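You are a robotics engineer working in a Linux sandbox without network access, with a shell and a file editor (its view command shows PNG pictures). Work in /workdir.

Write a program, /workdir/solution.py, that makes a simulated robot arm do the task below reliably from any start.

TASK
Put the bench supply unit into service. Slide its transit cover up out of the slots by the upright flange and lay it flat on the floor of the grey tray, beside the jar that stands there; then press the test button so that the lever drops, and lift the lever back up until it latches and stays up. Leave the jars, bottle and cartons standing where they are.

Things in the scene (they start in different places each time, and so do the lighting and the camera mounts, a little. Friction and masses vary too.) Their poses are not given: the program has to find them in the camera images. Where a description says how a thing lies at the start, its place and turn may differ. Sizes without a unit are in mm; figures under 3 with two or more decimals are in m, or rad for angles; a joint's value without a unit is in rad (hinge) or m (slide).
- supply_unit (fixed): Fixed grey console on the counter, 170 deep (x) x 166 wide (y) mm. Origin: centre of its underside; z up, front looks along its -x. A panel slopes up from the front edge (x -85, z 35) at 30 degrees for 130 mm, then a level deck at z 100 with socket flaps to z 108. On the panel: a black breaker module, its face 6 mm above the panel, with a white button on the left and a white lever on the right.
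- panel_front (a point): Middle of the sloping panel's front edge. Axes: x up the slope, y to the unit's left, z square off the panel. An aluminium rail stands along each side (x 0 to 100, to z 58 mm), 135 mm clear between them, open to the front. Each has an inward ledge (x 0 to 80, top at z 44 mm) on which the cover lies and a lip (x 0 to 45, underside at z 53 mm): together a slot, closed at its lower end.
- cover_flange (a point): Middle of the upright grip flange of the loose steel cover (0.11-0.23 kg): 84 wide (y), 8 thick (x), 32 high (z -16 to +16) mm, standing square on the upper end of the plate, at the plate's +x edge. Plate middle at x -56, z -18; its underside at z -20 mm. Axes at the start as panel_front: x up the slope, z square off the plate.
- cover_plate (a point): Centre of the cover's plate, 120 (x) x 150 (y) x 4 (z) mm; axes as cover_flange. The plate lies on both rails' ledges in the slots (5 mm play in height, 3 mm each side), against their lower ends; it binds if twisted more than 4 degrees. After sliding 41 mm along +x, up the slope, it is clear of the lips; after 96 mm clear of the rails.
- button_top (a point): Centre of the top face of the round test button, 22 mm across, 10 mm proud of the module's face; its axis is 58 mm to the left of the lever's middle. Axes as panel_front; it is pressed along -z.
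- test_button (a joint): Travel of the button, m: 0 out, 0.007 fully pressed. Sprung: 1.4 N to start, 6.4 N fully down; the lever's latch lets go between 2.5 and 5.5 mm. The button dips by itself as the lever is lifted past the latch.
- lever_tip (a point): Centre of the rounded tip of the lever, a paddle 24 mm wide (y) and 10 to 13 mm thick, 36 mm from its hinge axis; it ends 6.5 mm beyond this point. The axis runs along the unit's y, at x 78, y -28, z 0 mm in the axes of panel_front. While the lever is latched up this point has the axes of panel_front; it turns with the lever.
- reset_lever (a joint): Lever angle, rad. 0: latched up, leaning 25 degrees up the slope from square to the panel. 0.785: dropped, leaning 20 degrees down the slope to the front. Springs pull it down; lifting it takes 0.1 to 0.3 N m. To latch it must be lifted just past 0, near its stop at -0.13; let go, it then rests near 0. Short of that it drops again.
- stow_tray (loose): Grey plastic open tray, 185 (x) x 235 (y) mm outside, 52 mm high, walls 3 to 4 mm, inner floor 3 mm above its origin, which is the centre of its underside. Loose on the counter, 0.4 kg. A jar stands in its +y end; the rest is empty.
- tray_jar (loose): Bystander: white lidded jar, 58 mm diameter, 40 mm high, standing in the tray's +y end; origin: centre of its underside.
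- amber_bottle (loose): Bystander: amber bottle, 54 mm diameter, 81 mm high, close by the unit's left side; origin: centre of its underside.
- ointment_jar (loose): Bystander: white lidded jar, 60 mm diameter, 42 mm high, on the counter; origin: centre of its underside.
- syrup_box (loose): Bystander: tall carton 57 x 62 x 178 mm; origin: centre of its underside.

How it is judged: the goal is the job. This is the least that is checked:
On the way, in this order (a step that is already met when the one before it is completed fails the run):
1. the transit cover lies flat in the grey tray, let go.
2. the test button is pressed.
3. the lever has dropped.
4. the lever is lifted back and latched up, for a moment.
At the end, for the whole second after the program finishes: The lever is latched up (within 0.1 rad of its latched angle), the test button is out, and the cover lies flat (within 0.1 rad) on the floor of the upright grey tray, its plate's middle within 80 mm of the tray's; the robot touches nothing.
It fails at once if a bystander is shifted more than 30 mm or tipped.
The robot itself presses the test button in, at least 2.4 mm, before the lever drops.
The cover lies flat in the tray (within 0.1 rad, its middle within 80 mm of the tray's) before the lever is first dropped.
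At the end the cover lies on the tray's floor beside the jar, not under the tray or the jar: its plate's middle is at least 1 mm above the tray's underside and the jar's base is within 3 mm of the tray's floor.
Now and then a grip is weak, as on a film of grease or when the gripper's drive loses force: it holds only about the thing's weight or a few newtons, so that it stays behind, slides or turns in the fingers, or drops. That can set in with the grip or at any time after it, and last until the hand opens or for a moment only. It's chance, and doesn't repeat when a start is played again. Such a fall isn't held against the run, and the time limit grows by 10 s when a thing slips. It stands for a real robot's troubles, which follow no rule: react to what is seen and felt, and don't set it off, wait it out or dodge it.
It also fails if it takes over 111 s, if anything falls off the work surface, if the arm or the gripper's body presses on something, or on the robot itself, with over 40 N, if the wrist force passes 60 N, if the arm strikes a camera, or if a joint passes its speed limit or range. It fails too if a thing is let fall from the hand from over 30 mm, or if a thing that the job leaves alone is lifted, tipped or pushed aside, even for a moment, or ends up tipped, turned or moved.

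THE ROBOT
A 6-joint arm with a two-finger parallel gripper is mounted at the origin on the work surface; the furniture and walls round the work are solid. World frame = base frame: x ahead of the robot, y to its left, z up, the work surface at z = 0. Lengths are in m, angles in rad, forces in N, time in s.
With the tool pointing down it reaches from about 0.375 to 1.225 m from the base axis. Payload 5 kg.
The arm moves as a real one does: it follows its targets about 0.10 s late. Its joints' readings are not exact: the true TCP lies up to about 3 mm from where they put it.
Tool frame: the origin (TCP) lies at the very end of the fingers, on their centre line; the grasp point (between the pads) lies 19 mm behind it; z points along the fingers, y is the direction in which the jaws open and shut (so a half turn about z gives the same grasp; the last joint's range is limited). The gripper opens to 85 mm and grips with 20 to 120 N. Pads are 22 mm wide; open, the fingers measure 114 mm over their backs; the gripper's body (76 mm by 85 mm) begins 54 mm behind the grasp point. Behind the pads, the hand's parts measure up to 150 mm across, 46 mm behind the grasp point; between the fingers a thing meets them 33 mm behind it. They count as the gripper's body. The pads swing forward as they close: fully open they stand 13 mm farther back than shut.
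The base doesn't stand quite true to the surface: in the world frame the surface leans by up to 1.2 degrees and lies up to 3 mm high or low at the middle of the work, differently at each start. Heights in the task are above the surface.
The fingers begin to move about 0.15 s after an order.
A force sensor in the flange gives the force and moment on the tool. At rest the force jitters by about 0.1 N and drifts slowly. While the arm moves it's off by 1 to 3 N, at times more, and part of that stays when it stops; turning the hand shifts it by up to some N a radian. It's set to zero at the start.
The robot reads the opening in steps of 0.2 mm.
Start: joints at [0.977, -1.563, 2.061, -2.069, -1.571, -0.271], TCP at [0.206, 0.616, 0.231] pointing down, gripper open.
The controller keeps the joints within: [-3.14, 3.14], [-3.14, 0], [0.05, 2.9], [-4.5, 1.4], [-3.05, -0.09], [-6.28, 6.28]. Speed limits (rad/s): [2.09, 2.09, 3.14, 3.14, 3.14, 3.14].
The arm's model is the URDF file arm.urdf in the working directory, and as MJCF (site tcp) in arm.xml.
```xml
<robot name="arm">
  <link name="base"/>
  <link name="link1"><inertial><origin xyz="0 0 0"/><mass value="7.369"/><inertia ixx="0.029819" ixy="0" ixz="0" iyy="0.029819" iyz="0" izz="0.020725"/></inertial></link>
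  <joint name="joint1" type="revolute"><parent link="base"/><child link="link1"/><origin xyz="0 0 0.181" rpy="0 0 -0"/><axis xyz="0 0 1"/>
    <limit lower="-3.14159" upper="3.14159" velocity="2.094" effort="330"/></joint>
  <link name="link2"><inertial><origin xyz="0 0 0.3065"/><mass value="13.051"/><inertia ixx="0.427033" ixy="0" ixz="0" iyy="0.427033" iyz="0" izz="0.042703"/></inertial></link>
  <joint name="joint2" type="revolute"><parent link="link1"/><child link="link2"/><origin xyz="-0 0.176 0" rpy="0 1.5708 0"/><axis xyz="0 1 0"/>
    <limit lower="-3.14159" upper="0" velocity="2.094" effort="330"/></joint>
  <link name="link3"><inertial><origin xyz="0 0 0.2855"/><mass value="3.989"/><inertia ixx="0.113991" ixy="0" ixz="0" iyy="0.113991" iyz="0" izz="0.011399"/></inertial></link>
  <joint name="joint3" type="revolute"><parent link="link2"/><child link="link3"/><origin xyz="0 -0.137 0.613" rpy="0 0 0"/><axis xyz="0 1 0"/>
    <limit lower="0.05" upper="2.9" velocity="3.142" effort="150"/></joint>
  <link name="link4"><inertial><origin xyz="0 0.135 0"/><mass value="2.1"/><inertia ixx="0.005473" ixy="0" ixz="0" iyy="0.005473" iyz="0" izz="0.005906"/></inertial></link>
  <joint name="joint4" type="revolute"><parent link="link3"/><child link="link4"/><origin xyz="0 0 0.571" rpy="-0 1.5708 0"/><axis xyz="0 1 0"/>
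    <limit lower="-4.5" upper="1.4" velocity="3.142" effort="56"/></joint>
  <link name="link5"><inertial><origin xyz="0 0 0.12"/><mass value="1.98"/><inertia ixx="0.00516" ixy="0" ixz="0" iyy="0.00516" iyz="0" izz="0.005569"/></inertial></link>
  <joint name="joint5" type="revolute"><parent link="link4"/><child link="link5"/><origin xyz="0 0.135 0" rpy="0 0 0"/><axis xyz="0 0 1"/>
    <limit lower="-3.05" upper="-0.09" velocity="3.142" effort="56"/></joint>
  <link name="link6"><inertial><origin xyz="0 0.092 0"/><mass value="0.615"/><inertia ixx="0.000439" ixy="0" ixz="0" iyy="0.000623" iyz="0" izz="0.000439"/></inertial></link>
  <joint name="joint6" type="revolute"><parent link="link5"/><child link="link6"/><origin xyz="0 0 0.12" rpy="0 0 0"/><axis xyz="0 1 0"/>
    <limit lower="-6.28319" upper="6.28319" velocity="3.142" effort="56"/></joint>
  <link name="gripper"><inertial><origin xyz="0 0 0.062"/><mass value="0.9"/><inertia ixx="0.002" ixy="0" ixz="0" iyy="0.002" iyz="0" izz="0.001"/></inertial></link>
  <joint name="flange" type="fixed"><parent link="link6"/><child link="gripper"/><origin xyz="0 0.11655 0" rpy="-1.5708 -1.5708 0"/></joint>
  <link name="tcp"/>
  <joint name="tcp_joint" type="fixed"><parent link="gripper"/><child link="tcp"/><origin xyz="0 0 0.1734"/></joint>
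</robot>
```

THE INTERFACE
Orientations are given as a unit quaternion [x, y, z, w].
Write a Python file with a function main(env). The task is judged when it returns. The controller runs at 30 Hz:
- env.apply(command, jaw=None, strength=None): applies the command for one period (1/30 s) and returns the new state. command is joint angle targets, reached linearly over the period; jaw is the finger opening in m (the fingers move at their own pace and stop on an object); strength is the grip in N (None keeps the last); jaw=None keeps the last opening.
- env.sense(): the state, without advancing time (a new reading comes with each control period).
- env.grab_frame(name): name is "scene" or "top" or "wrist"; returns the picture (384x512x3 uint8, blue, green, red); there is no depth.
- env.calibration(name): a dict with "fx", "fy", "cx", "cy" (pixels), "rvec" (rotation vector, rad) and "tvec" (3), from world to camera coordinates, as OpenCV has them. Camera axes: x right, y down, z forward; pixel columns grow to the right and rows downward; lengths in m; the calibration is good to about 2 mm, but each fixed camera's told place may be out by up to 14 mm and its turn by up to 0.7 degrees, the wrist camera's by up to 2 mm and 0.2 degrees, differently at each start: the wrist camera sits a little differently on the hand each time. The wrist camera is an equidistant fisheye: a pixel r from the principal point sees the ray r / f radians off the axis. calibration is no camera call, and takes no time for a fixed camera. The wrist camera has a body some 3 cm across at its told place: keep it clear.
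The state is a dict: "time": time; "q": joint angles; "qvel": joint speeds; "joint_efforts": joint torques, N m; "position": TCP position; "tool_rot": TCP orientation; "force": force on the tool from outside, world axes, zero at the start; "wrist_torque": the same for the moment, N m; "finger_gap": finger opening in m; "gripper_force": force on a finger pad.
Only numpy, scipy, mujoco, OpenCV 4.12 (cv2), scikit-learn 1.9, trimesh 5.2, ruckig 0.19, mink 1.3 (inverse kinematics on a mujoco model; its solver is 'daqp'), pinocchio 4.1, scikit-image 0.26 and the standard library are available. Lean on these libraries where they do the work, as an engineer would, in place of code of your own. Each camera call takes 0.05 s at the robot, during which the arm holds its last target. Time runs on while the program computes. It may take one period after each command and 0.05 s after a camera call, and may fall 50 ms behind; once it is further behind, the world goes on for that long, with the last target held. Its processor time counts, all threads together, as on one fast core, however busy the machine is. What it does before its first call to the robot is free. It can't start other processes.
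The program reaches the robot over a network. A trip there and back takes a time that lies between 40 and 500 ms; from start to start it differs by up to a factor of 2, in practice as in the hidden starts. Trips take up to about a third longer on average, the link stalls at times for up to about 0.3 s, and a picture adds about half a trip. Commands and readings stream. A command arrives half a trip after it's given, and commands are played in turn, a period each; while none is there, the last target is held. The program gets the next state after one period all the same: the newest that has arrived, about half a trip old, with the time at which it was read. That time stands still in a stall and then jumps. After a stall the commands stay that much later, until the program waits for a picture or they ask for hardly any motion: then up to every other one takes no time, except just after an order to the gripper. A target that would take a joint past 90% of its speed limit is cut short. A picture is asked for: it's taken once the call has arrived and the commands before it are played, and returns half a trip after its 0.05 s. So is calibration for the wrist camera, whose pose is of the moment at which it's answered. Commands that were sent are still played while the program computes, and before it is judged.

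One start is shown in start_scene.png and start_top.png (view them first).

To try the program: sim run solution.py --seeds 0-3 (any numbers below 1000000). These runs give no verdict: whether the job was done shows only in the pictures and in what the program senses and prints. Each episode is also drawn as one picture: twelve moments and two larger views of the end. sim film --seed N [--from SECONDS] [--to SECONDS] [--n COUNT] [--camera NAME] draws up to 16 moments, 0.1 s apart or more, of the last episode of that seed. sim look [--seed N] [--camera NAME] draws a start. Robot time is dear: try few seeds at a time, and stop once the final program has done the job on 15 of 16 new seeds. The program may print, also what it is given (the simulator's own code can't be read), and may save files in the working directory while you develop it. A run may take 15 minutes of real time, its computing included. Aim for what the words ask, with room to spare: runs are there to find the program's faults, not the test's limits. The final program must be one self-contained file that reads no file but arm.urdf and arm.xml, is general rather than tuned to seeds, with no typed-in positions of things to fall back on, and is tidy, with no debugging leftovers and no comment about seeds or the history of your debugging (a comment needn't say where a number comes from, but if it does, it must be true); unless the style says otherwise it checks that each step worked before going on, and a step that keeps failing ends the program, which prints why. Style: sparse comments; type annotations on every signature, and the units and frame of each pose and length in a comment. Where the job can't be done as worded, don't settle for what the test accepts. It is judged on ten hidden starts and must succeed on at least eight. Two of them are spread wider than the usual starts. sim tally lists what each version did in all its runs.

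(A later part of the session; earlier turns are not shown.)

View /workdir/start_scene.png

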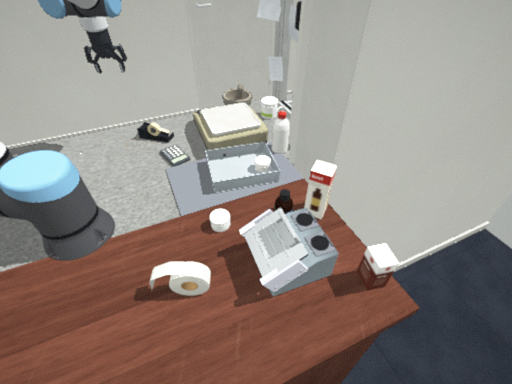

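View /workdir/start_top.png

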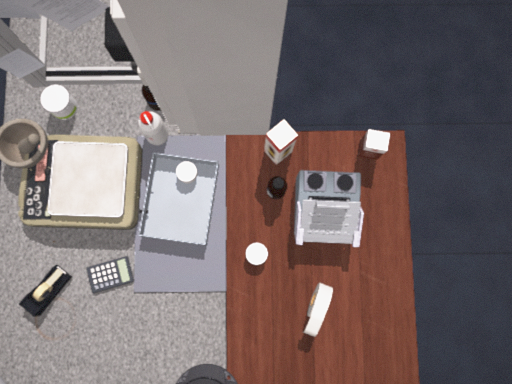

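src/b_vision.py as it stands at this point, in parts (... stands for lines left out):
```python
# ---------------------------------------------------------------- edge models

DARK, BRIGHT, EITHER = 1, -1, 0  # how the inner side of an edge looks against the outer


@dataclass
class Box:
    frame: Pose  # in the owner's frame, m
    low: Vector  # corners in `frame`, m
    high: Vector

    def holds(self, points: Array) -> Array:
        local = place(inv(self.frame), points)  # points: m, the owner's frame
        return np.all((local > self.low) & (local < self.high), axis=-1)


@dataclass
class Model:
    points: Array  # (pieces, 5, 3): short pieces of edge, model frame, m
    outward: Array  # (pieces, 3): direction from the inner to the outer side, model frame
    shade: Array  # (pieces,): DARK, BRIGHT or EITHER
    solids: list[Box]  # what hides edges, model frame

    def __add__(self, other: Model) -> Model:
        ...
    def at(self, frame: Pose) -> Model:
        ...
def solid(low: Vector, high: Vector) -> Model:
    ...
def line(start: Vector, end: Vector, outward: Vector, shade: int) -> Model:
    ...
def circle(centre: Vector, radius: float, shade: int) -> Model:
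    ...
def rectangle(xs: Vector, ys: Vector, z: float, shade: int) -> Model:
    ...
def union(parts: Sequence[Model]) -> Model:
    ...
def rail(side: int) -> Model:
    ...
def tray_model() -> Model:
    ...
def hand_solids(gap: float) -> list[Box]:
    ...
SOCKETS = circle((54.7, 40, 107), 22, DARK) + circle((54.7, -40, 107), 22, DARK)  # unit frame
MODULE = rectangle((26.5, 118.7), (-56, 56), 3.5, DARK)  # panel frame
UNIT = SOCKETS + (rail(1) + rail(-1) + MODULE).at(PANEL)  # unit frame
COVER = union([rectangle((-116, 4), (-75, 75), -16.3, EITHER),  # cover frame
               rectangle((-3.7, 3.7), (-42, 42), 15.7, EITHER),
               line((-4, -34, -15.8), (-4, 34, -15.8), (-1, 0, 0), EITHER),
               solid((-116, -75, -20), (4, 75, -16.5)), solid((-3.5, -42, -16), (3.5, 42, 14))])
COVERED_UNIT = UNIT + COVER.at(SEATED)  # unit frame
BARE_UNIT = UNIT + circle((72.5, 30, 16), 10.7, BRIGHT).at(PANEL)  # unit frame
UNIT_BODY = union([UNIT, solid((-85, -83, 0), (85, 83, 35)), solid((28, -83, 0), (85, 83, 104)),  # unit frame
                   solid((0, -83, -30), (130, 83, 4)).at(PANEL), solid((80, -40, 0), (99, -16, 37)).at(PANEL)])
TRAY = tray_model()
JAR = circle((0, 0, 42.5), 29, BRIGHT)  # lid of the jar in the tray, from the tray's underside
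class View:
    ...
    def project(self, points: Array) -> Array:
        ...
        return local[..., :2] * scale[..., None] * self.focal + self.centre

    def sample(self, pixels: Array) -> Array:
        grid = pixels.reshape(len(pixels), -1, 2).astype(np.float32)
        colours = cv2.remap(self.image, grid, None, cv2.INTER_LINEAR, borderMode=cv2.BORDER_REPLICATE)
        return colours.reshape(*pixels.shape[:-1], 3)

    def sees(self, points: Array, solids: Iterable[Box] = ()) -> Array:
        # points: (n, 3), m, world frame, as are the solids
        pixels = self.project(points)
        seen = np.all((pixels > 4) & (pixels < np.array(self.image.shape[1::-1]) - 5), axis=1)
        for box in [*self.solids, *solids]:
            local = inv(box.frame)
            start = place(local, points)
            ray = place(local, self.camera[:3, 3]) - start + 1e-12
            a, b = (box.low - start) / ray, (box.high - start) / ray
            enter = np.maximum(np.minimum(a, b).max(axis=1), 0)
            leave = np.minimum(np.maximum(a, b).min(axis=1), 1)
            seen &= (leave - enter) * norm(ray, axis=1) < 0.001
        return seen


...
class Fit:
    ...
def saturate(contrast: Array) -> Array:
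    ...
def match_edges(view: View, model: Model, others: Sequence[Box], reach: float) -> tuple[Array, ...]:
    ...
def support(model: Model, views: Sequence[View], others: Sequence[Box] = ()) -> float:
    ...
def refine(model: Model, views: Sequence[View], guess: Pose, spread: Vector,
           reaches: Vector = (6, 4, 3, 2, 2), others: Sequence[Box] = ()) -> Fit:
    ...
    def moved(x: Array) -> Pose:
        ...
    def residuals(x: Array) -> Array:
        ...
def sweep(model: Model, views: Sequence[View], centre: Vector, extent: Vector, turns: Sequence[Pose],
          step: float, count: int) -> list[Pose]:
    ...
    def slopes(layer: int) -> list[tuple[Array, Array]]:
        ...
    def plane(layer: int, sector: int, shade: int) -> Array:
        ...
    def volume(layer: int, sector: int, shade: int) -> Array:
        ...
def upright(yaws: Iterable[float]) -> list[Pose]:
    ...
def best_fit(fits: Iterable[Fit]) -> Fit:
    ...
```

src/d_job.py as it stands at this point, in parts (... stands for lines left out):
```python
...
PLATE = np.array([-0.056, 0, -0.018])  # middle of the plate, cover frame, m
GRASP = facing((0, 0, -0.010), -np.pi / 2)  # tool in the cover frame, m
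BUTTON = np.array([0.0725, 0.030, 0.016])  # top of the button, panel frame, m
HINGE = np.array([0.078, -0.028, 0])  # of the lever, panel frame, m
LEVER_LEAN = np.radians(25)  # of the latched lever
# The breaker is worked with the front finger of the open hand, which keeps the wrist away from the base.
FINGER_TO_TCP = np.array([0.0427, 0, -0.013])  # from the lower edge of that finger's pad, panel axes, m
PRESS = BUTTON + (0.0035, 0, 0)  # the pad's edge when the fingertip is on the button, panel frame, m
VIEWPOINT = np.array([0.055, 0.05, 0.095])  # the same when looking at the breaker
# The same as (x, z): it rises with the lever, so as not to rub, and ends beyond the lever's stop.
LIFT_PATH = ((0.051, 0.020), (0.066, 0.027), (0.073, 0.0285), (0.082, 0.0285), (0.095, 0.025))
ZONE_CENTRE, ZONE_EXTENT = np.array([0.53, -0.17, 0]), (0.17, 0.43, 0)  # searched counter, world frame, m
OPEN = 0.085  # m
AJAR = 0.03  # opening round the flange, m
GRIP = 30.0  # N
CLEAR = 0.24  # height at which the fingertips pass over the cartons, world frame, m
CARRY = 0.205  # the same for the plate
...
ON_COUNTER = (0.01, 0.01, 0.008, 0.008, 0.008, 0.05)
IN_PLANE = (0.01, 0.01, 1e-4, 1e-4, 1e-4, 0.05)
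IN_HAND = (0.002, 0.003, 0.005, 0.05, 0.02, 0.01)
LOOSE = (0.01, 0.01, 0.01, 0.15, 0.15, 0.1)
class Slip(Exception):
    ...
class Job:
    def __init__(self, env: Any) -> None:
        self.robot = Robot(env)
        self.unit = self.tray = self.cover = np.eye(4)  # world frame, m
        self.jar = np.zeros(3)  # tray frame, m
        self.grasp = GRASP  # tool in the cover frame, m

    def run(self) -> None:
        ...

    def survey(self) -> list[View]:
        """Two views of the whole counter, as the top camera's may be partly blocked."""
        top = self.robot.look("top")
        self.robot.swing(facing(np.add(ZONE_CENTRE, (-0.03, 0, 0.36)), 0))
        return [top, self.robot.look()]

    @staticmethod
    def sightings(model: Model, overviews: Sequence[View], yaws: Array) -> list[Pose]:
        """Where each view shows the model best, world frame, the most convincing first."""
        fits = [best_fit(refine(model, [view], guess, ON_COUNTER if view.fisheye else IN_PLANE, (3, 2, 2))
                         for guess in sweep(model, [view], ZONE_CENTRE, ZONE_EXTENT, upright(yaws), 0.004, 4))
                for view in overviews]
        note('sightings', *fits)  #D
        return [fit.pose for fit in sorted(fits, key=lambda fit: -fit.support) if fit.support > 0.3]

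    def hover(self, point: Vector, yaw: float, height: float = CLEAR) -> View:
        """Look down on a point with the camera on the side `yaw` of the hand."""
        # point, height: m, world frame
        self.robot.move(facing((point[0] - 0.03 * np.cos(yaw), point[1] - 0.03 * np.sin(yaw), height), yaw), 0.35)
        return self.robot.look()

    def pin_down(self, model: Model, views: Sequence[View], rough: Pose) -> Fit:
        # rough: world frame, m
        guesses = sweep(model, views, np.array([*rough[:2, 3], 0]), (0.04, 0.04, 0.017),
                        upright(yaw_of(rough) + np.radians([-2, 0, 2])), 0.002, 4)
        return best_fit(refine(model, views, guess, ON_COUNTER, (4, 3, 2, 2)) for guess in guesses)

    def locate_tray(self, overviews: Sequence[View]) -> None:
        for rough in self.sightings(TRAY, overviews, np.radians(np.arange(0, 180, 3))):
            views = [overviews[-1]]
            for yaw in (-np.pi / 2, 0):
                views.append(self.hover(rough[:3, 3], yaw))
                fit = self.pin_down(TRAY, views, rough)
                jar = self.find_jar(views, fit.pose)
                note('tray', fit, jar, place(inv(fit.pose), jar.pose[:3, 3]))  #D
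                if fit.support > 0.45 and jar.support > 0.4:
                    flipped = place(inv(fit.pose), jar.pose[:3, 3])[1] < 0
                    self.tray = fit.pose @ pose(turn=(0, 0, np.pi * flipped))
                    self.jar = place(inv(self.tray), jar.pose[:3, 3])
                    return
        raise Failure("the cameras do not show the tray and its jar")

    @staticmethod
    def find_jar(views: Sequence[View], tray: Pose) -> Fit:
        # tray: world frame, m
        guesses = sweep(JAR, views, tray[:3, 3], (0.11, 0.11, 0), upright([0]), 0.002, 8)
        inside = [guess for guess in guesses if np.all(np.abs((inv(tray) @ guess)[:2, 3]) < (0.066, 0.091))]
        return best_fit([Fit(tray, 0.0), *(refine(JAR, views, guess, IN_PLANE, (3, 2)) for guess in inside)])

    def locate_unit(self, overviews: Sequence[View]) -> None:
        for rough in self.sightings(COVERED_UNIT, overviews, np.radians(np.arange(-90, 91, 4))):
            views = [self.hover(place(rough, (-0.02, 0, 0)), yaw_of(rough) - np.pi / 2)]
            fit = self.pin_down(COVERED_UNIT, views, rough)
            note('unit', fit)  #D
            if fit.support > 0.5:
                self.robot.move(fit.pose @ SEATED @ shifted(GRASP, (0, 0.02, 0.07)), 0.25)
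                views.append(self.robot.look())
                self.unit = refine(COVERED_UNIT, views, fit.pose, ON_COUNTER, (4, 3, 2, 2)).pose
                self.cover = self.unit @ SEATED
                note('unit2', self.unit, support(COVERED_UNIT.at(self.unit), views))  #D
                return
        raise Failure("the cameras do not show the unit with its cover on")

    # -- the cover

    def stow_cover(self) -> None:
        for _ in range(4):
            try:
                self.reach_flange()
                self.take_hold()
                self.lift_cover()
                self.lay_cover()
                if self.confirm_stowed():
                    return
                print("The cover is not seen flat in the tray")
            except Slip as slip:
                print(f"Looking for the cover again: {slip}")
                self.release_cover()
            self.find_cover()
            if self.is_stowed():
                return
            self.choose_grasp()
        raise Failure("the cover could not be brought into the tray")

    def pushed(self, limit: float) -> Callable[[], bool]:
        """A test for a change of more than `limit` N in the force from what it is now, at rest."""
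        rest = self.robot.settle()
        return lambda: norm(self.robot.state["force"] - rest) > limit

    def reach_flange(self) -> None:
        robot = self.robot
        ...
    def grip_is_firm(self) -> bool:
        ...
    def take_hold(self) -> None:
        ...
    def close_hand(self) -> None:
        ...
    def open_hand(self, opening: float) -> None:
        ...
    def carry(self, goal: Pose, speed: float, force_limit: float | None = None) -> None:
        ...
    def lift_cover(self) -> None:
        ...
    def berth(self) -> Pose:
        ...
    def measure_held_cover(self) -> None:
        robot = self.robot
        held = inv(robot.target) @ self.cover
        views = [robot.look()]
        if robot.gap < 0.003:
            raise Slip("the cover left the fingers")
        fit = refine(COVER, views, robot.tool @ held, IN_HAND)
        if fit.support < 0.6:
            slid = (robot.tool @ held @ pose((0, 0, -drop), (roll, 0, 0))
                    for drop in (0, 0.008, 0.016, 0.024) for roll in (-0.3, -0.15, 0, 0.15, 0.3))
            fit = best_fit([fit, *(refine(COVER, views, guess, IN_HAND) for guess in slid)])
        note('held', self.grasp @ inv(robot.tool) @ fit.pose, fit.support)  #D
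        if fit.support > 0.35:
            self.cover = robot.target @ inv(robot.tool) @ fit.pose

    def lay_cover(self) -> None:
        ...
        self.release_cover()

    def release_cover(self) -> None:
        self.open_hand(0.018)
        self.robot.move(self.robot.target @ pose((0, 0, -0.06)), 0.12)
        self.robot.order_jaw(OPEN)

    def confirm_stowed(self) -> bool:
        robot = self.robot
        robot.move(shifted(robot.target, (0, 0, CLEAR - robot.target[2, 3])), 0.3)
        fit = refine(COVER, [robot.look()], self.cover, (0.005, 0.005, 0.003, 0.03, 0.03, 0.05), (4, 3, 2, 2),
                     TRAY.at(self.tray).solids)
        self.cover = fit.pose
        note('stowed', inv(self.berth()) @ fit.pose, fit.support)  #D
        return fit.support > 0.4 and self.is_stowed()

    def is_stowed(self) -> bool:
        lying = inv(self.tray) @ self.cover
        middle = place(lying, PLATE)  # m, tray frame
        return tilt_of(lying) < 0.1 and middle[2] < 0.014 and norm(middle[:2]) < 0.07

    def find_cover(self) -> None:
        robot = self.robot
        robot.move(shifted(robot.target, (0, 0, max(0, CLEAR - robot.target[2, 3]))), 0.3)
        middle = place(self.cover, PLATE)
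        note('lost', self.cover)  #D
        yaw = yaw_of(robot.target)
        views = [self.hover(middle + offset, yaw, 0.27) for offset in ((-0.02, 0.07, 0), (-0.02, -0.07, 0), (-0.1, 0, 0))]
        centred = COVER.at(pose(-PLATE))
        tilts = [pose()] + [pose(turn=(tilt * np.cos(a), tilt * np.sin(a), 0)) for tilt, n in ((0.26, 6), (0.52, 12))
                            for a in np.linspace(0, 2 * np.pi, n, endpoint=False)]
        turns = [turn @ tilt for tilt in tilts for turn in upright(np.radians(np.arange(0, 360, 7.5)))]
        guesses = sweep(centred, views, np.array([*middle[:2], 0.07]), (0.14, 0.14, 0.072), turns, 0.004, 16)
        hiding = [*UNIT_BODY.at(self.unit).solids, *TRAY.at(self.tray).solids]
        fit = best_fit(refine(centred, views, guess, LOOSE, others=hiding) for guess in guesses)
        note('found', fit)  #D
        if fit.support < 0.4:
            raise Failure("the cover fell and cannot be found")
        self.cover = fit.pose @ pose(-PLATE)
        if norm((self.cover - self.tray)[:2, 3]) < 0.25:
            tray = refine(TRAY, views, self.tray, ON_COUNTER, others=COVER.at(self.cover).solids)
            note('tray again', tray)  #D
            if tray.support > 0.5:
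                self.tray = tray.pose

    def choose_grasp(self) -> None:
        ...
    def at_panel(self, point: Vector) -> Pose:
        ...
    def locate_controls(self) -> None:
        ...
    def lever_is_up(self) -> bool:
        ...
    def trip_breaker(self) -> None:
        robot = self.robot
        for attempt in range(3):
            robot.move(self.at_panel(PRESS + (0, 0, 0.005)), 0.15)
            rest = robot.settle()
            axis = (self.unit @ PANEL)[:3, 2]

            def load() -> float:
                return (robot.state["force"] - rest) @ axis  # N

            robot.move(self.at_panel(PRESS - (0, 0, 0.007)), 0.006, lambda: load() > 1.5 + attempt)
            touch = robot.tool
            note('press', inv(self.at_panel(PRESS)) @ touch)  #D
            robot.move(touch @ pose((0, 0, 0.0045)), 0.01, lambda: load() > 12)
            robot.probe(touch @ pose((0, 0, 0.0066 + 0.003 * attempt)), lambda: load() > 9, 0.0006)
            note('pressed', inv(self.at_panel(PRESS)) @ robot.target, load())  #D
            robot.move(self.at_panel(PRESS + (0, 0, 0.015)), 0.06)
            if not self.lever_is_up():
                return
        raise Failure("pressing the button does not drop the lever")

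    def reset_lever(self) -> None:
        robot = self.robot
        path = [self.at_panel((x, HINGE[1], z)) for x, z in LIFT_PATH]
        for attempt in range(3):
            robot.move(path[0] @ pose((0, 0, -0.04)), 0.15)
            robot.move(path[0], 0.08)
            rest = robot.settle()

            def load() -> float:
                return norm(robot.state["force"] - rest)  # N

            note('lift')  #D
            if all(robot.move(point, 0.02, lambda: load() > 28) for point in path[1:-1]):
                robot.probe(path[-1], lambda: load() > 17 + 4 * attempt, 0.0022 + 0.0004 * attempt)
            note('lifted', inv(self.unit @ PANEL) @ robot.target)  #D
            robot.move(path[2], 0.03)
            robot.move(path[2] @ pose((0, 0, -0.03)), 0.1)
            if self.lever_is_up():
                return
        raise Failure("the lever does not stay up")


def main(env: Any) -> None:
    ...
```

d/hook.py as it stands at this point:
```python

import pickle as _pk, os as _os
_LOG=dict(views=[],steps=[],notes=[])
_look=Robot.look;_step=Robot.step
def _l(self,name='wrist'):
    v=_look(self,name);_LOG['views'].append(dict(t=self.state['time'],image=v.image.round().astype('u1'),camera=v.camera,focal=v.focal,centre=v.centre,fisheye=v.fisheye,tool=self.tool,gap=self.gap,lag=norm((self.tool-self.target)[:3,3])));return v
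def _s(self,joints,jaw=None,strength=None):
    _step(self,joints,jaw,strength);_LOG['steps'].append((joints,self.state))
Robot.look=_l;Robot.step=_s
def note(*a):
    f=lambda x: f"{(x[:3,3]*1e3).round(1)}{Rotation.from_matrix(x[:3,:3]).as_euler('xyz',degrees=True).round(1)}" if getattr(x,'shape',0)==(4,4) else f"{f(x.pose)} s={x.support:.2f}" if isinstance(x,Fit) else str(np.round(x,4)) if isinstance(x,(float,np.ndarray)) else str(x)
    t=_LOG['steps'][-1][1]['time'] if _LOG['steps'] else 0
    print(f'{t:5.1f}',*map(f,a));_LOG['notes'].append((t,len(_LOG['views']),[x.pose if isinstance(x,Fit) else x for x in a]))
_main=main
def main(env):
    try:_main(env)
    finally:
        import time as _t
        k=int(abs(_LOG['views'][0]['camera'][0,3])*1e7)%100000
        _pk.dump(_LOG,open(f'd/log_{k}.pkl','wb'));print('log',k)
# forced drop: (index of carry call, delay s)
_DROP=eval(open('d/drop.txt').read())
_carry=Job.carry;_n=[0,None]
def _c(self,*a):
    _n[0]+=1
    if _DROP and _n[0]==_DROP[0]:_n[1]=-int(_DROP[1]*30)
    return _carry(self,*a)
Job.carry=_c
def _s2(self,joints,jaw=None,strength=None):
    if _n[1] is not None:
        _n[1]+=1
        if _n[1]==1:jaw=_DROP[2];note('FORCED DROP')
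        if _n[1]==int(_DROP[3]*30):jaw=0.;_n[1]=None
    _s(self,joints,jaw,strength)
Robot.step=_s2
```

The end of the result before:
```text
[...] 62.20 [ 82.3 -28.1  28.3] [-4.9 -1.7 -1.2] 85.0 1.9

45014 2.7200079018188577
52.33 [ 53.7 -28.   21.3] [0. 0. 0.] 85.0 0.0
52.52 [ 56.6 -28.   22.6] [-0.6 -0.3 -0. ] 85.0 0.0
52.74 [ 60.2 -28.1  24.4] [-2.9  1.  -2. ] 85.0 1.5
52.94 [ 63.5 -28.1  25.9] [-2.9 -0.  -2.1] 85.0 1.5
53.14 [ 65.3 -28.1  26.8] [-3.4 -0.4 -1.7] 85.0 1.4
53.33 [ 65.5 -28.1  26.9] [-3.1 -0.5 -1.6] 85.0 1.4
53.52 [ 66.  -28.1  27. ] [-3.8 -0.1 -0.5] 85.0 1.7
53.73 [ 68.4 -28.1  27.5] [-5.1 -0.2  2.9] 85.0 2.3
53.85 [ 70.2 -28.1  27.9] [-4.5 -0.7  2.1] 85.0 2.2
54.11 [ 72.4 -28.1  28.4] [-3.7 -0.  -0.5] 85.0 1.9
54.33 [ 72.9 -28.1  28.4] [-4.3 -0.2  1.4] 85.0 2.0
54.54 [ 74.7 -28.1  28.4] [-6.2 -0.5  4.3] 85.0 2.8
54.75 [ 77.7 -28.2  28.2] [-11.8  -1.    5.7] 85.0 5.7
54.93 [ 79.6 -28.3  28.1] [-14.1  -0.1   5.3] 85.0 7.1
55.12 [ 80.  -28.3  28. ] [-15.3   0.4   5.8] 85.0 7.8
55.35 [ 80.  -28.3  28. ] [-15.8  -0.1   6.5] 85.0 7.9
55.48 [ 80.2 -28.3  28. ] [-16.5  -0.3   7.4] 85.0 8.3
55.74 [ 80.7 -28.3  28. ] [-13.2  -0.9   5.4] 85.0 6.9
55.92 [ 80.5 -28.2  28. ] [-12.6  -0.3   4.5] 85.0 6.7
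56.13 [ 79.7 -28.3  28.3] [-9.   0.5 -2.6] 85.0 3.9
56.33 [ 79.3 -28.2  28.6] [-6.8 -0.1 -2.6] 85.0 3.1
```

```bash
cd /workdir; python -c "
exec(open('d/vis.py').read())
L,V=load(83370)
f=[x for x in L['notes'] if x[2][0]=='found'][0];n=f[1]
tile([cv2.resize(v.image[0:300,60:460].astype('u1'),None,fx=2,fy=2,interpolation=cv2.INTER_CUBIC) for v in V[n-4:n]],2)
"
```

View /workdir/d/m.png

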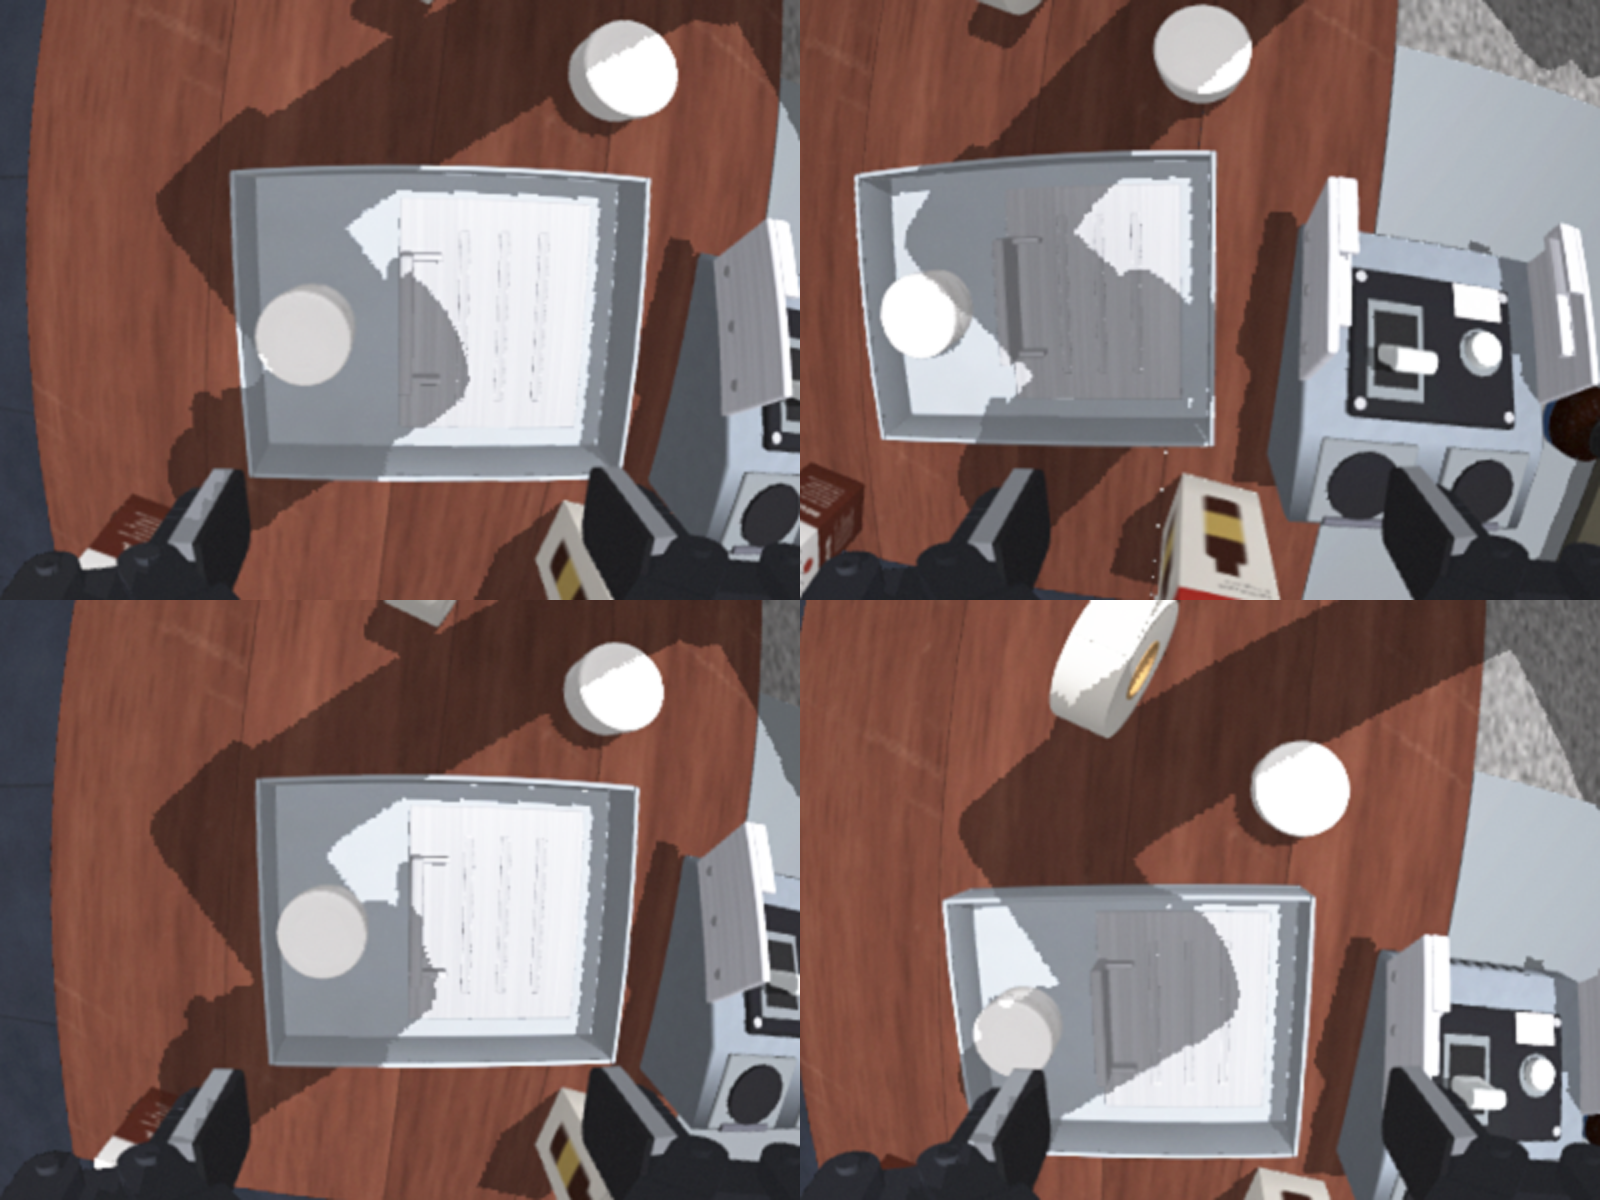

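```bash
cd /workdir; cat > d/t7.py <<'E'
exec(open('d/vis.py').read())
ims=[]
for k in (83370,13285,45014,54346,36142,2070,31143,97890):
    L,V=load(k)
    for tag in ('unit2','stowed'):
        n=[x for x in L['notes'] if x[2][0]==tag][0][1];im=V[n-1].image
        l=np.log(im+5);c=np.clip(128+500*(l-l.mean(-1,keepdims=True))*2,0,255)
        ims+=[im[:300,80:440].astype('u1'),c[:300,80:440].astype('u1')]
tile(ims[:24],4)
E
python d/t7.py
```

View /workdir/d/m.png

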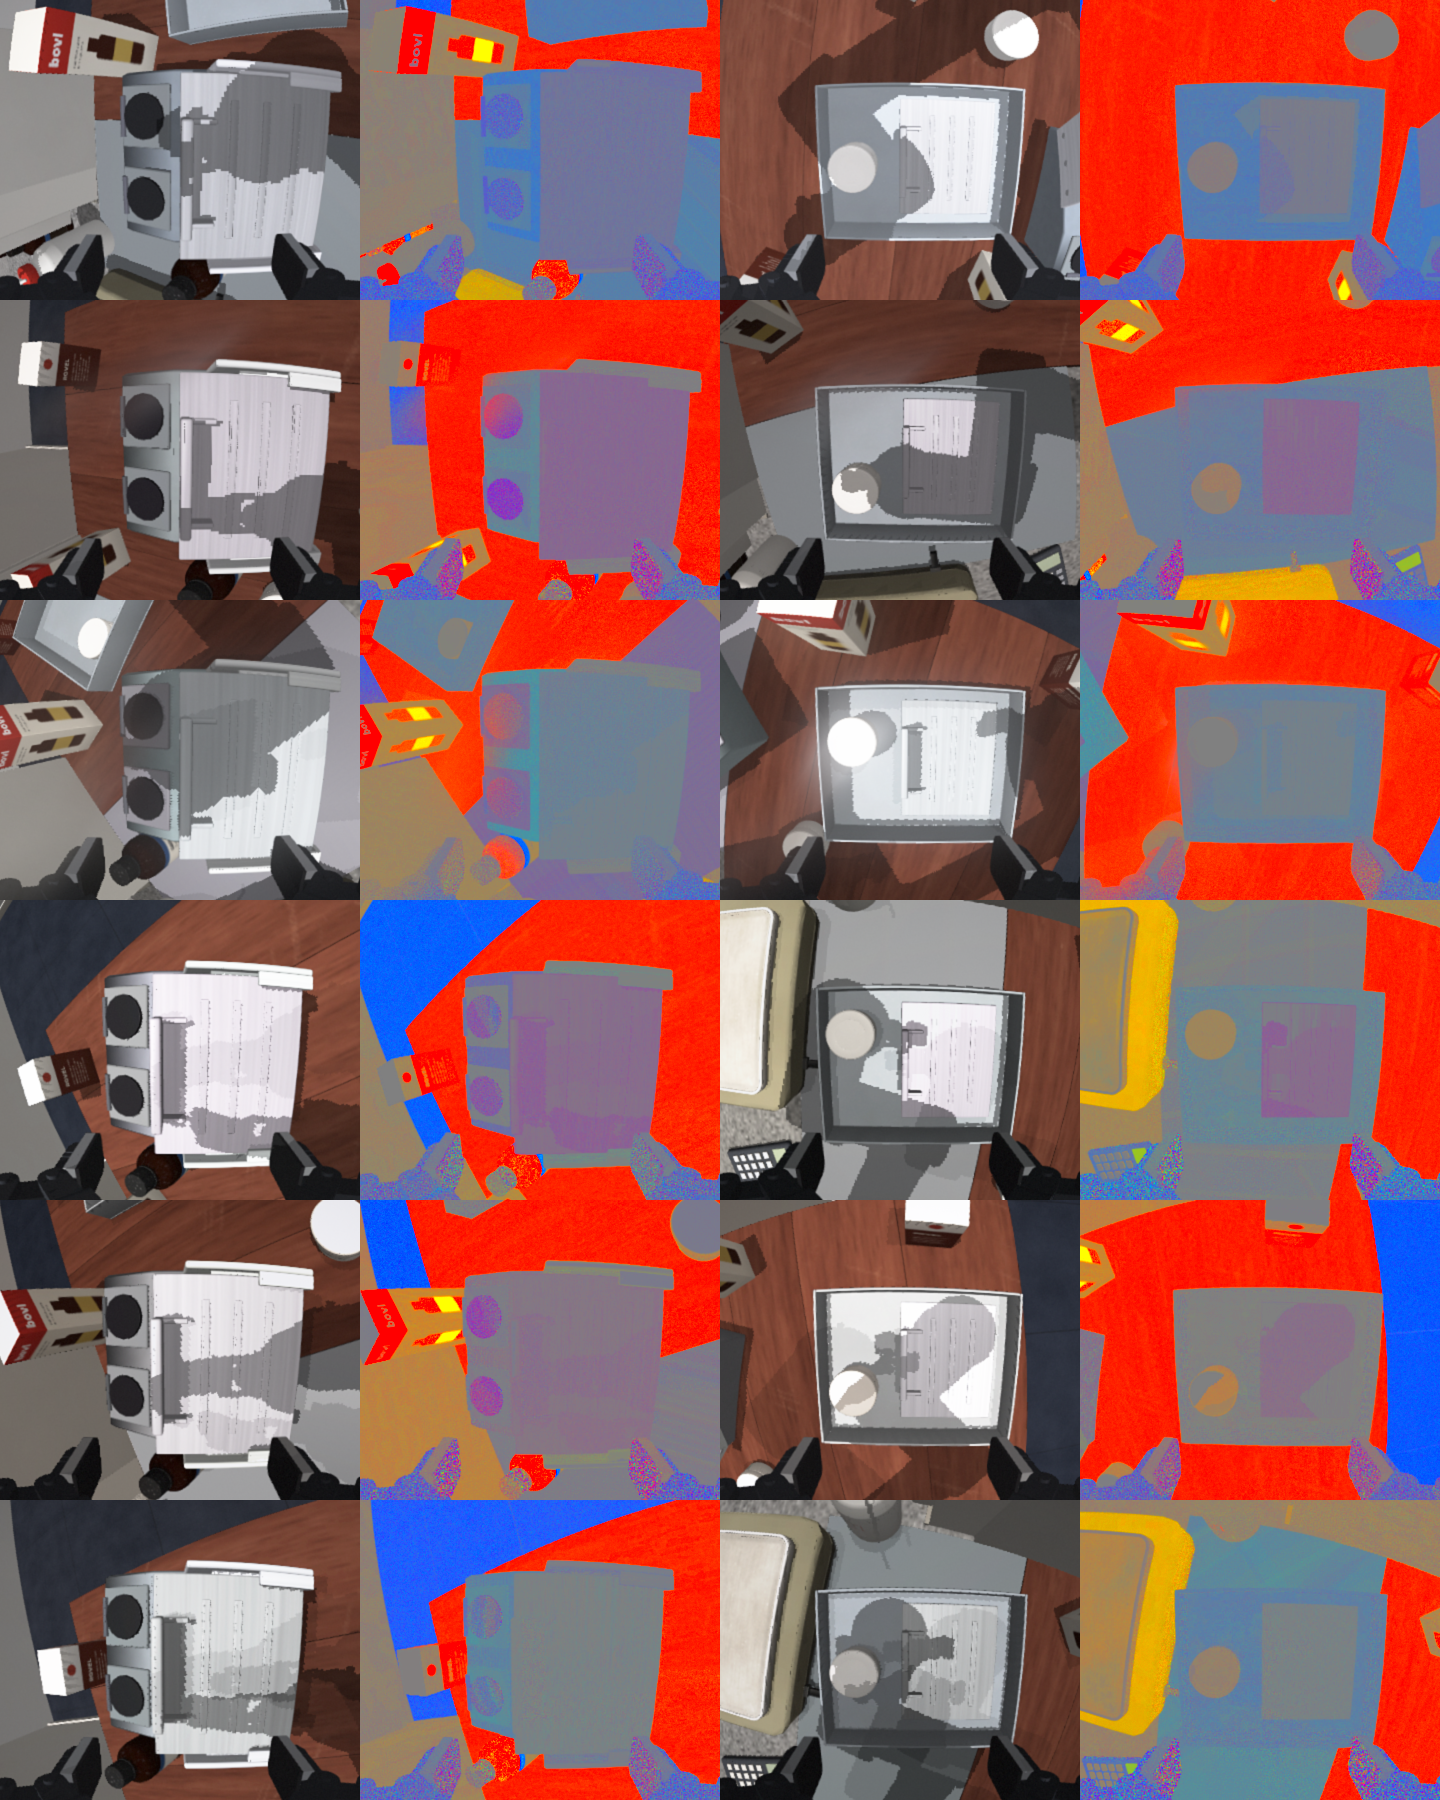

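```bash
cd /workdir; python - <<'E'
def rep(a,b):
    global s
    assert a in s,a
    s=s.replace(a,b)
s=open('src/b_vision.py').read()
rep('''    def sees(self''','''    def tinted(self) -> View:
        """The view with shadows weakened and tints strengthened, which tells greys apart."""
        level = np.log(self.image + 10).mean(axis=-1, keepdims=True) - np.log(128)
        return replace(self, image=128 * np.exp(0.6 * level + 0.5 * np.tanh(10 * tint(self.image))).astype(np.float32))

    def sees(self''')
rep('''@dataclass
class View:''','''def tint(colours: Array) -> Array:
    level = np.log(colours + 10)
    return level - level.mean(axis=-1, keepdims=True)


@dataclass
class View:''')
open('src/b_vision.py','w').write(s)

s=open('src/d_job.py').read()
a=s.index("    def confirm_stowed");b=s.index("    def is_stowed")
s=s[:a]+'''    def rise(self) -> None:
        here = self.robot.target
        self.robot.move(shifted(here, (0, 0, max(0, CLEAR - here[2, 3]))), 0.3)

    def confirm_stowed(self) -> bool:
        self.rise()
        fit = refine(COVER, [self.robot.look().tinted()], self.cover, FLAT, (3, 2, 2), TRAY.at(self.tray).solids)
        self.cover = fit.pose
        note('stowed', inv(self.berth()) @ fit.pose, fit.support)  #D
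        return fit.support > 0.35 and self.is_stowed()

'''+s[b:]
a=s.index("    def find_cover");b=s.index("        if norm((self.cover - self.tray)")
s=s[:a]+'''    @staticmethod
    def plate_tints(views: Sequence[View], cover: Pose, others: Sequence[Box] = ()) -> Array:
        # cover, others: world frame, m
        points = place(cover, np.mgrid[-0.11:-0.01:7j, -0.068:0.068:9j, -0.016:-0.016:1j].reshape(3, -1).T)
        return np.concatenate([tint(view.sample(view.project(points)[None])[0])[view.sees(points, others)]
                               for view in views])

    def search_cover(self, views: Sequence[View], near: Vector) -> Fit:
        """The cover's most credible pose: right way up, on the counter or on anything there."""
        # near: world frame, m
        tinted = [view.tinted() for view in views]
        hiding = [*UNIT_BODY.at(self.unit).solids, *TRAY.at(self.tray).solids]
        centred = COVER.at(pose(-PLATE))
        tilts = [pose(turn=(tilt * np.cos(a), tilt * np.sin(a), 0)) for tilt, n in ((0, 1), (0.26, 6), (0.52, 12))
                 for a in np.linspace(0, 2 * np.pi, n, endpoint=False)]
        turns = [turn @ tilt for tilt in tilts for turn in upright(np.radians(np.arange(0, 360, 7.5)))]
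        guesses = sweep(centred, tinted, np.array([*near[:2], 0.07]), (0.14, 0.14, 0.072), turns, 0.004, 12)
        fits = [refine(COVER, tinted, guess @ pose(-PLATE), LOOSE, others=hiding) for guess in guesses]
        if norm(self.tray[:2, 3] - near[:2]) < 0.2:
            guesses = sweep(centred, tinted, place(self.tray, (0, -0.02, 0.005)), (0.05, 0.05, 0),
                            upright(np.radians(np.arange(0, 360, 3))), 0.002, 6)
            fits += [refine(COVER, tinted, guess @ pose(-PLATE), FLAT, (3, 2, 2), hiding) for guess in guesses]

        def credible(fit: Fit) -> Fit:
            mismatch = norm(self.plate_tints(views, fit.pose, hiding) - self.cover_tint, axis=1)
            alike = np.sum(1 / (1 + (mismatch / 0.05) ** 2)) / max(len(mismatch), 30)
            note(' cand', fit, alike)  #D
            return Fit(fit.pose, fit.support * alike)

        best = best_fit(map(credible, fits))
        reverse = best.pose @ pose(PLATE, (0, 0, np.pi)) @ pose(-PLATE)
        return best_fit([best, credible(refine(COVER, tinted, reverse, FLAT, (3, 2, 2), hiding))])

    def find_cover(self) -> None:
        self.rise()
        middle, yaw = place(self.cover, PLATE), yaw_of(self.robot.target)
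        note('lost', self.cover)  #D
        views = [self.hover(middle + offset, yaw, 0.27) for offset in ((-0.02, 0.07, 0), (-0.02, -0.07, 0), (-0.1, 0, 0))]
        fit = self.search_cover(views, middle)
        note('found', fit)  #D
        if fit.support < 0.35:
            raise Failure("the cover fell and cannot be found the right way up")
        self.cover = fit.pose
'''+s[b:]
rep("LOOSE = (","FLAT = (0.004, 0.004, 0.001, 0.003, 0.003, 0.03)\nLOOSE = (")
rep("""                self.cover = self.unit @ SEATED
""","""                self.cover = self.unit @ SEATED
                self.cover_tint = np.median(self.plate_tints(views, self.cover), axis=0)
""")
rep("""        self.grasp = GRASP  #""","""        self.cover_tint = np.zeros(3)
        self.grasp = GRASP  #""")
rep("views = [robot.look()]\n        if robot.gap","views = [robot.look().tinted()]\n        if robot.gap")
rep("(0.082, 0.0285), (0.095, 0.025))","(0.084, 0.028), (0.096, 0.025))")
rep("load() > 28) for point","load() > 32) for point")
rep("""                robot.probe(path[-1], lambda: load() > 17 + 4 * attempt, 0.0022 + 0.0004 * attempt)""","""                robot.settle()
                robot.probe(path[-1], lambda: load() > 15 + 5 * attempt, 0.0018 + 0.0005 * attempt)""")
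open('src/d_job.py','w').write(s)
E
cat >> d/vis.py <<'E'
def note(*a):
    if not QUIET: print(*[fmt(x.pose)+f' {x.support:.2f}' if isinstance(x,Fit) else x for x in a])
QUIET=False;mod.note=note
def job(L,V):
    j=Job.__new__(Job);N={x[2][0]:x for x in L['notes']}
    j.unit=N['unit2'][2][1];T=N['tray'][2][1];jar=N['tray'][2][2]
    j.tray=T@pose(turn=(0,0,np.pi*(place(inv(T),jar[:3,3])[1]<0)));j.jar=place(inv(j.tray),jar[:3,3])
    n=N['unit2'][1];j.cover_tint=np.median(j.plate_tints(V[n-2:n],j.unit@SEATED),0);return j,N
E
cat > d/t8.py <<'E'
exec(open('d/vis.py').read())
for k in (83370,13285,45014,54346,36142,2070,31143,97890,45152,69587):
    L,V=load(k);j,N=job(L,V);v=V[N['stowed'][1]-1];B=j.berth()
    o=[refine(COVER,[w],g,FLAT,(3,2,2),TRAY.at(j.tray).solids) for w,g in((v.tinted(),B),(v,B),(V[N['tray'][1]-1].tinted(),B))]
    print(k,fmt(inv(B)@o[0].pose),[round(f.support,2) for f in o])
    for x in L['notes']:
        if x[2][0]=='held':
            n=x[1]-1;T=L['views'][n]['tool'];f=refine(COVER,[V[n].tinted()],T@inv(GRASP),IN_HAND);print('     held',fmt(GRASP@inv(T)@f.pose),round(f.support,2),'was',fmt(x[2][1]),round(x[2][2],2))
for k in (83370,69587,77994):
    L,V=load(k);j,N=job(L,V)
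    for a,b in list(zip([x for x in L['notes'] if x[2][0]=='lost'],[x for x in L['notes'] if x[2][0]=='found']))[:2]:
        t=time.time();f=j.search_cover(V[b[1]-3:b[1]],place(a[2][1],PLATE));note('==',k,f,time.time()-t,fmt(j.berth()))
E
python d/t8.py
```

```text
83370 [ 1.7 -1.7 -0.7] [ 0.   -0.03 -0.72] [0.54, 0.46, 0.39]
     held [-0.7  0.7  0.5] [-0.24 -0.21  0.03] 0.85 was [-0.7  0.7  0.6] [-0.44 -0.31  0.01] 0.88
     held [-0.7  0.7  0.4] [-0.36 -0.22  0.06] 0.85 was [-0.7  0.7  0.6] [-0.34 -0.3   0.02] 0.82
13285 [ 0.9 -0.9 -0.5] [-0.05 -0.03 -0.23] [0.75, 0.79, 0.1]
     held [-0.5  0.8 -2.1] [-0.05  0.8   0.29] 0.84 was [-0.9  1.1 -4.3] [-0.56  1.44  0.36] 0.93
     held [-0.4  0.8 -1.9] [0.08 0.7  0.04] 0.83 was [-0.8  1.1 -4.3] [-0.46  1.43  0.18] 0.92
45014 [ 1.3 -0.  -1.2] [-0.   -0.09 -0.38] [0.65, 0.73, 0.11]
     held [-0.9  0.8 -2. ] [-0.32  0.39  0.34] 0.9 was [-0.9  0.9 -2.1] [-0.31  0.5   0.36] 0.93
     held [-0.6  0.6 -0.9] [-0.11  0.1   0.04] 0.9 was [-0.7  0.7 -1.7] [-0.25  0.34  0.12] 0.94
54346 [-0.6  0.1 -1.3] [-0.01 -0.07  0.35] [0.7, 0.63, 0.06]
     held [-0.2  0.6  0.1] [-0.04 -0.2  -0.1 ] 0.91 was [-0.1  0.6  0.5] [ 0.12 -0.28 -0.11] 0.88
     held [-0.   0.5  0.2] [ 0.11 -0.16 -0.32] 0.91 was [-0.   0.6  0.4] [ 0.09 -0.3  -0.33] 0.91
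36142 [ 0.1  0.1 -1.2] [-0.02 -0.06 -0.02] [0.63, 0.77, 0.08]
     held [ 0.8  1.1 -0.5] [-0.59  0.37  0.02] 0.9 was [ 0.8  1.2 -0.8] [-0.64  0.43 -0.  ] 0.93
     held [ 0.8  1.1 -0.2] [-0.44  0.28 -0.13] 0.9 was [ 0.8  1.2 -0.9] [-0.61  0.46 -0.13] 0.93
2070 [ 0.9  0.3 -0.1] [-0.    0.02 -0.09] [0.74, 0.72, 0.15]
     held [ 0.5  0.6 -1.4] [-0.38  0.41  0.21] 0.85 was [ 0.5  0.6 -1.3] [-0.32  0.42  0.19] 0.89
     held [ 0.8  0.6 -0.2] [ 0.1   0.15 -0.04] 0.85 was [ 0.7  0.7 -1.1] [-0.08  0.44 -0.01] 0.89
31143 [ 2.   0.  -2.1] [-0.03 -0.07 -0.05] [0.68, 0.55, 0.11]
     held [ 0.7 -0.4 -1.1] [ 0.89  0.45 -0.28] 0.77 was [ 0.5  0.8 -0.8] [0.74 0.29 0.09] 0.82
     held [ 0.4  0.  -0.8] [-0.09  0.06  0.  ] 0.83 was [-0.4  0.7 -2.5] [ 0.46  0.46 -0.09] 0.82
97890 [ 1.  -0.4 -1.8] [-0.04 -0.06 -0.  ] [0.79, 0.83, 0.05]
     held [-0.4  0.8  0.9] [-0.53 -0.02  0.07] 0.91 was [-0.7  0.9 -0.7] [-0.9   0.42  0.09] 0.92
     held [-0.2  0.7  1.4] [-0.36 -0.14 -0.1 ] 0.9 was [-0.2  0.7  1.1] [-0.42 -0.07 -0.14] 0.92
45152 [ 2.3 -0.3 -0.3] [-0.02  0.02  0.02] [0.73, 0.58, 0.08]
     held [ 0.5  0.4 -0.1] [ 0.45 -0.11  0.24] 0.86 was [-0.4  1.1 -5. ] [-0.71  1.34  0.44] 0.94
     held [0.6 0.5 0.3] [ 0.69 -0.18 -0.08] 0.87 was [-0.2  1.1 -4.8] [-0.55  1.31  0.14] 0.91
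69587 [-1.1  2.5 -0.2] [ 0.01 -0.07 -0.07] [0.65, 0.82, 0.22]
     held [-0.6  1.5 -3. ] [-1.72 -0.85 -0.07] 0.42 was [ 0.6 -1.2  1.4] [ 0.27 -0.14  0.04] 0.93
     held [-0.4  0.4  2.8] [-0.97 -0.12 -0.1 ] 0.48 was [ 0.4 -1.2  0.5] [0.47 0.06 0.14] 0.9
 cand [ 454.4 -173.7  103.3] [-20.6   -0.71  96.44] 0.42 0.86232585
 cand [ 463.6 -172.4   94.8] [-7.56  0.23 96.66] 0.44 0.8821663
 cand [ 491.9 -403.    35. ] [-16.84 -22.12 -81.76] 0.35 0.7558477
 cand [ 469.4 -171.1  103.4] [-12.21  21.26  91.18] 0.40 0.85970056
 cand [ 448.8 -174.2  104.5] [-28.14  -1.94  96.22] 0.48 0.8535074
 cand [ 451.6 -175.   110.2] [-23.51  -4.64  97.43] 0.44 0.85623926
 cand [ 400.7 -249.9   38.3] [  -8.68   -3.52 -173.44] 0.51 0.88984674
 cand [ 452.5 -175.8   66.8] [-20.2    8.52  97.14] 0.44 0.89664257
 cand [ 466.2 -177.3   52.1] [ 9.17 37.38 98.92] 0.42 0.9175155
 cand [ 452.6 -177.9   89.8] [-22.29 -11.27  95.78] 0.44 0.88973206
 cand [ 465.1 -174.1   78.3] [ -3.84 -11.77  96.87] 0.40 0.8767594
 cand [ 457.7 -170.6   89. ] [-25.02  11.32  92.37] 0.33 0.8658969
 cand [ 396.6 -242.2   30.7] [ 2.0000e-02  6.0000e-02 -1.7427e+02] 0.24 0.9150976
 cand [ 401.5 -250.7   31.6] [ 0.0000e+00  6.0000e-02 -1.7347e+02] 0.34 0.87007
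 cand [ 461.  -165.3   30.9] [ 0.    0.   96.66] 0.28 0.8994548
 cand [ 400.  -239.9   31.3] [-0.0000e+00  2.0000e-02 -1.7288e+02] 0.41 0.848268
 cand [ 463.1 -185.    29.5] [ 3.000e-02 -7.000e-02  9.668e+01] 0.42 0.94746083
 cand [ 518.5 -158.2   30.5] [ 1.000e-02 -1.000e-02  9.294e+01] 0.20 0.90252787
 cand [ 511.8 -237.1   31.7] [8.68 3.53 6.59] 0.35 0.92228323
== 83370 [ 400.7 -249.9   38.3] [  -8.68   -3.52 -173.44] 0.45 3.072371244430542 [ 497.9 -299.6   30.6] [  0.68   0.2  -83.44]
 cand [ 400.1 -244.4   42.8] [ -11.34   -0.79 -173.59] 0.50 0.8694175
 cand [ 400.4 -248.2   39.6] [ -27.17   -0.38 -173.56] 0.51 0.84400386
 cand [ 480.2 -399.7   51.3] [ 17.79   4.65 -83.29] 0.44 0.7926166
 cand [ 394.7 -239.8   58.2] [   0.56    1.5  -174.05] 0.43 0.8530307
 cand [ 401.1 -249.    30.7] [ -27.74   19.05 -178.17] 0.47 0.8616504
 cand [ 400.4 -248.    39.4] [ -27.01   -0.34 -173.58] 0.51 0.8441366
 cand [ 402.3 -235.4    8.2] [   3.51   15.26 -171.98] 0.45 0.89280903
 cand [ 490.6 -398.    27.3] [-14.14  -7.78 -83.28] 0.41 0.7682573
 cand [ 489.8 -398.4   26.7] [ -8.09  -7.3  -84.08] 0.40 0.77006316
 cand [ 517.5 -396.1   29.1] [ 33.93 -15.34 -87.93] 0.30 0.75998276
 cand [ 479.8 -399.8   52. ] [ 18.44   4.7  -83.28] 0.45 0.793961
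 cand [ 396.  -247.2   38.8] [ -15.06    8.63 -174.65] 0.50 0.84601367
 cand [ 398.8 -233.4   31.1] [-2.0000e-02 -0.0000e+00 -1.7393e+02] 0.41 0.86042994
 cand [ 400.5 -249.9   31. ] [-1.0000e-02 -7.0000e-02 -1.7357e+02] 0.42 0.8470349
 cand [ 402.3 -264.7   30.5] [ 3.0000e-02 -8.0000e-02 -1.7365e+02] 0.45 0.88054055
 cand [ 464.6 -187.3   30.2] [ 5.000e-02 -2.000e-02  9.647e+01] 0.43 0.89298147
 cand [ 492.4 -301.4   29.3] [ 2.0e-02 -4.0e-02 -8.4e+01] 0.57 0.91547215
 cand [ 461.1 -158.7   30.8] [2.000e-02 2.000e-02 9.662e+01] 0.42 0.88813
 cand [ 480.7 -190.3   28.9] [-3.000e-02  3.000e-02  9.597e+01] 0.45 0.9239182
== 83370 [ 492.4 -301.4   29.3] [ 2.0e-02 -4.0e-02 -8.4e+01] 0.52 2.866786479949951 [ 497.9 -299.6   30.6] [  0.68   0.2  -83.44]
 cand [ 489.  -376.6  137.2] [ 0.96  1.01 -3.07] 0.54 0.9650206
 cand [ 494.7 -375.9  135.2] [-0.83  7.58 -1.98] 0.91 0.9632957
 cand [ 494.7 -375.8  135.2] [-0.87  7.58 -1.99] 0.91 0.96327484
 cand [ 384.1 -372.1  149.9] [  0.75  -7.91 178.  ] 0.56 0.96080315
 cand [ 489.  -376.6  137.2] [ 0.98  1.01 -3.06] 0.54 0.9650615
 cand [ 383.4 -371.7  165.2] [  6.31 -15.11 179.97] 0.41 0.96847326
 cand [ 384.1 -372.1  150.1] [  0.66  -7.99 178.01] 0.56 0.9608486
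 cand [ 453.4 -450.   151.1] [ -5.12  -4.9  -90.37] 0.45 0.92474955
 cand [ 494.7 -375.8  135.3] [-0.88  7.56 -1.99] 0.91 0.96328604
 cand [ 384.1 -372.1  150. ] [  0.64  -7.94 178.02] 0.56 0.9607988
 cand [ 496.7 -380.4  123.4] [-0.55 28.33 -2.16] 0.38 0.952199
 cand [ 454.7 -450.   151.3] [ -7.1   -4.73 -90.5 ] 0.42 0.92729354
 cand [ 384.  -372.   149.6] [  0.83  -7.66 178.  ] 0.56 0.96076375
== 69587 [ 494.7 -375.9  135.2] [-0.83  7.58 -1.98] 0.87 2.47354793548584 [542.    7.4  29.4] [1.7000e-01 1.0000e-01 1.0223e+02]
 cand [ 551.  -218.2   59.8] [-26.42  -1.73 -83.39] 0.62 0.993583
 cand [ 548.9 -221.    50.4] [-26.27   3.65 -85.91] 0.52 0.9938105
 cand [ 538.1 -104.6   51.3] [24.78  1.87 95.86] 0.47 0.9935447
 cand [ 537.1 -101.3   61. ] [25.59  9.25 94.18] 0.39 0.95003915
 cand [ 540.6 -108.5   74.3] [30.66 -0.5  95.97] 0.53 0.9717886
 cand [ 547.2 -218.4   40.4] [-22.93   6.67 -87.2 ] 0.54 0.9744753
 cand [ 538.1 -104.5   51. ] [24.75  1.92 95.83] 0.47 0.9935138
 cand [ 542.3 -115.1   70.4] [ 17.49 -18.08  90.3 ] 0.40 0.91351104
 cand [ 542.8 -102.    47.1] [  9.86 -13.62  88.99] 0.37 0.9077805
 cand [ 541.4 -220.2   23.5] [-19.93  16.68 -92.37] 0.43 0.9324395
 cand [ 546.9 -218.8   40.5] [-25.52   5.45 -87.06] 0.55 0.9895927
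 cand [ 541.8 -219.9   22.6] [-14.7   16.09 -91.52] 0.41 0.9134294
 cand [ 565.9 -280.9   31. ] [1.000e-02 0.000e+00 4.452e+01] 0.26 0.8412751
 cand [ 563.4 -287.8   31.2] [ 0.000e+00 -1.000e-02  4.449e+01] 0.16 0.8388911
 cand [ 544.  -258.8   31.1] [-0.000e+00  1.000e-02  4.473e+01] 0.14 0.84460706
 cand [ 435.8 -271.5   31.7] [-3.0000e-02 -3.0000e-02  1.3479e+02] 0.28 0.842717
 cand [ 550.3 -265.5   31.1] [0.000e+00 1.000e-02 3.883e+01] 0.17 0.84415317
 cand [ 444.6 -258.2   31.4] [0.0000e+00 1.0000e-02 1.3425e+02] 0.23 0.8446139
 cand [ 538.5 -105.7   55.9] [26.4   2.01 96.1 ] 0.44 0.9934149
== 77994 [ 551.  -218.2   59.8] [-26.42  -1.73 -83.39] 0.62 3.1859707832336426 [ 459.1 -367.7   31. ] [  -0.73    0.21 -135.55]
```

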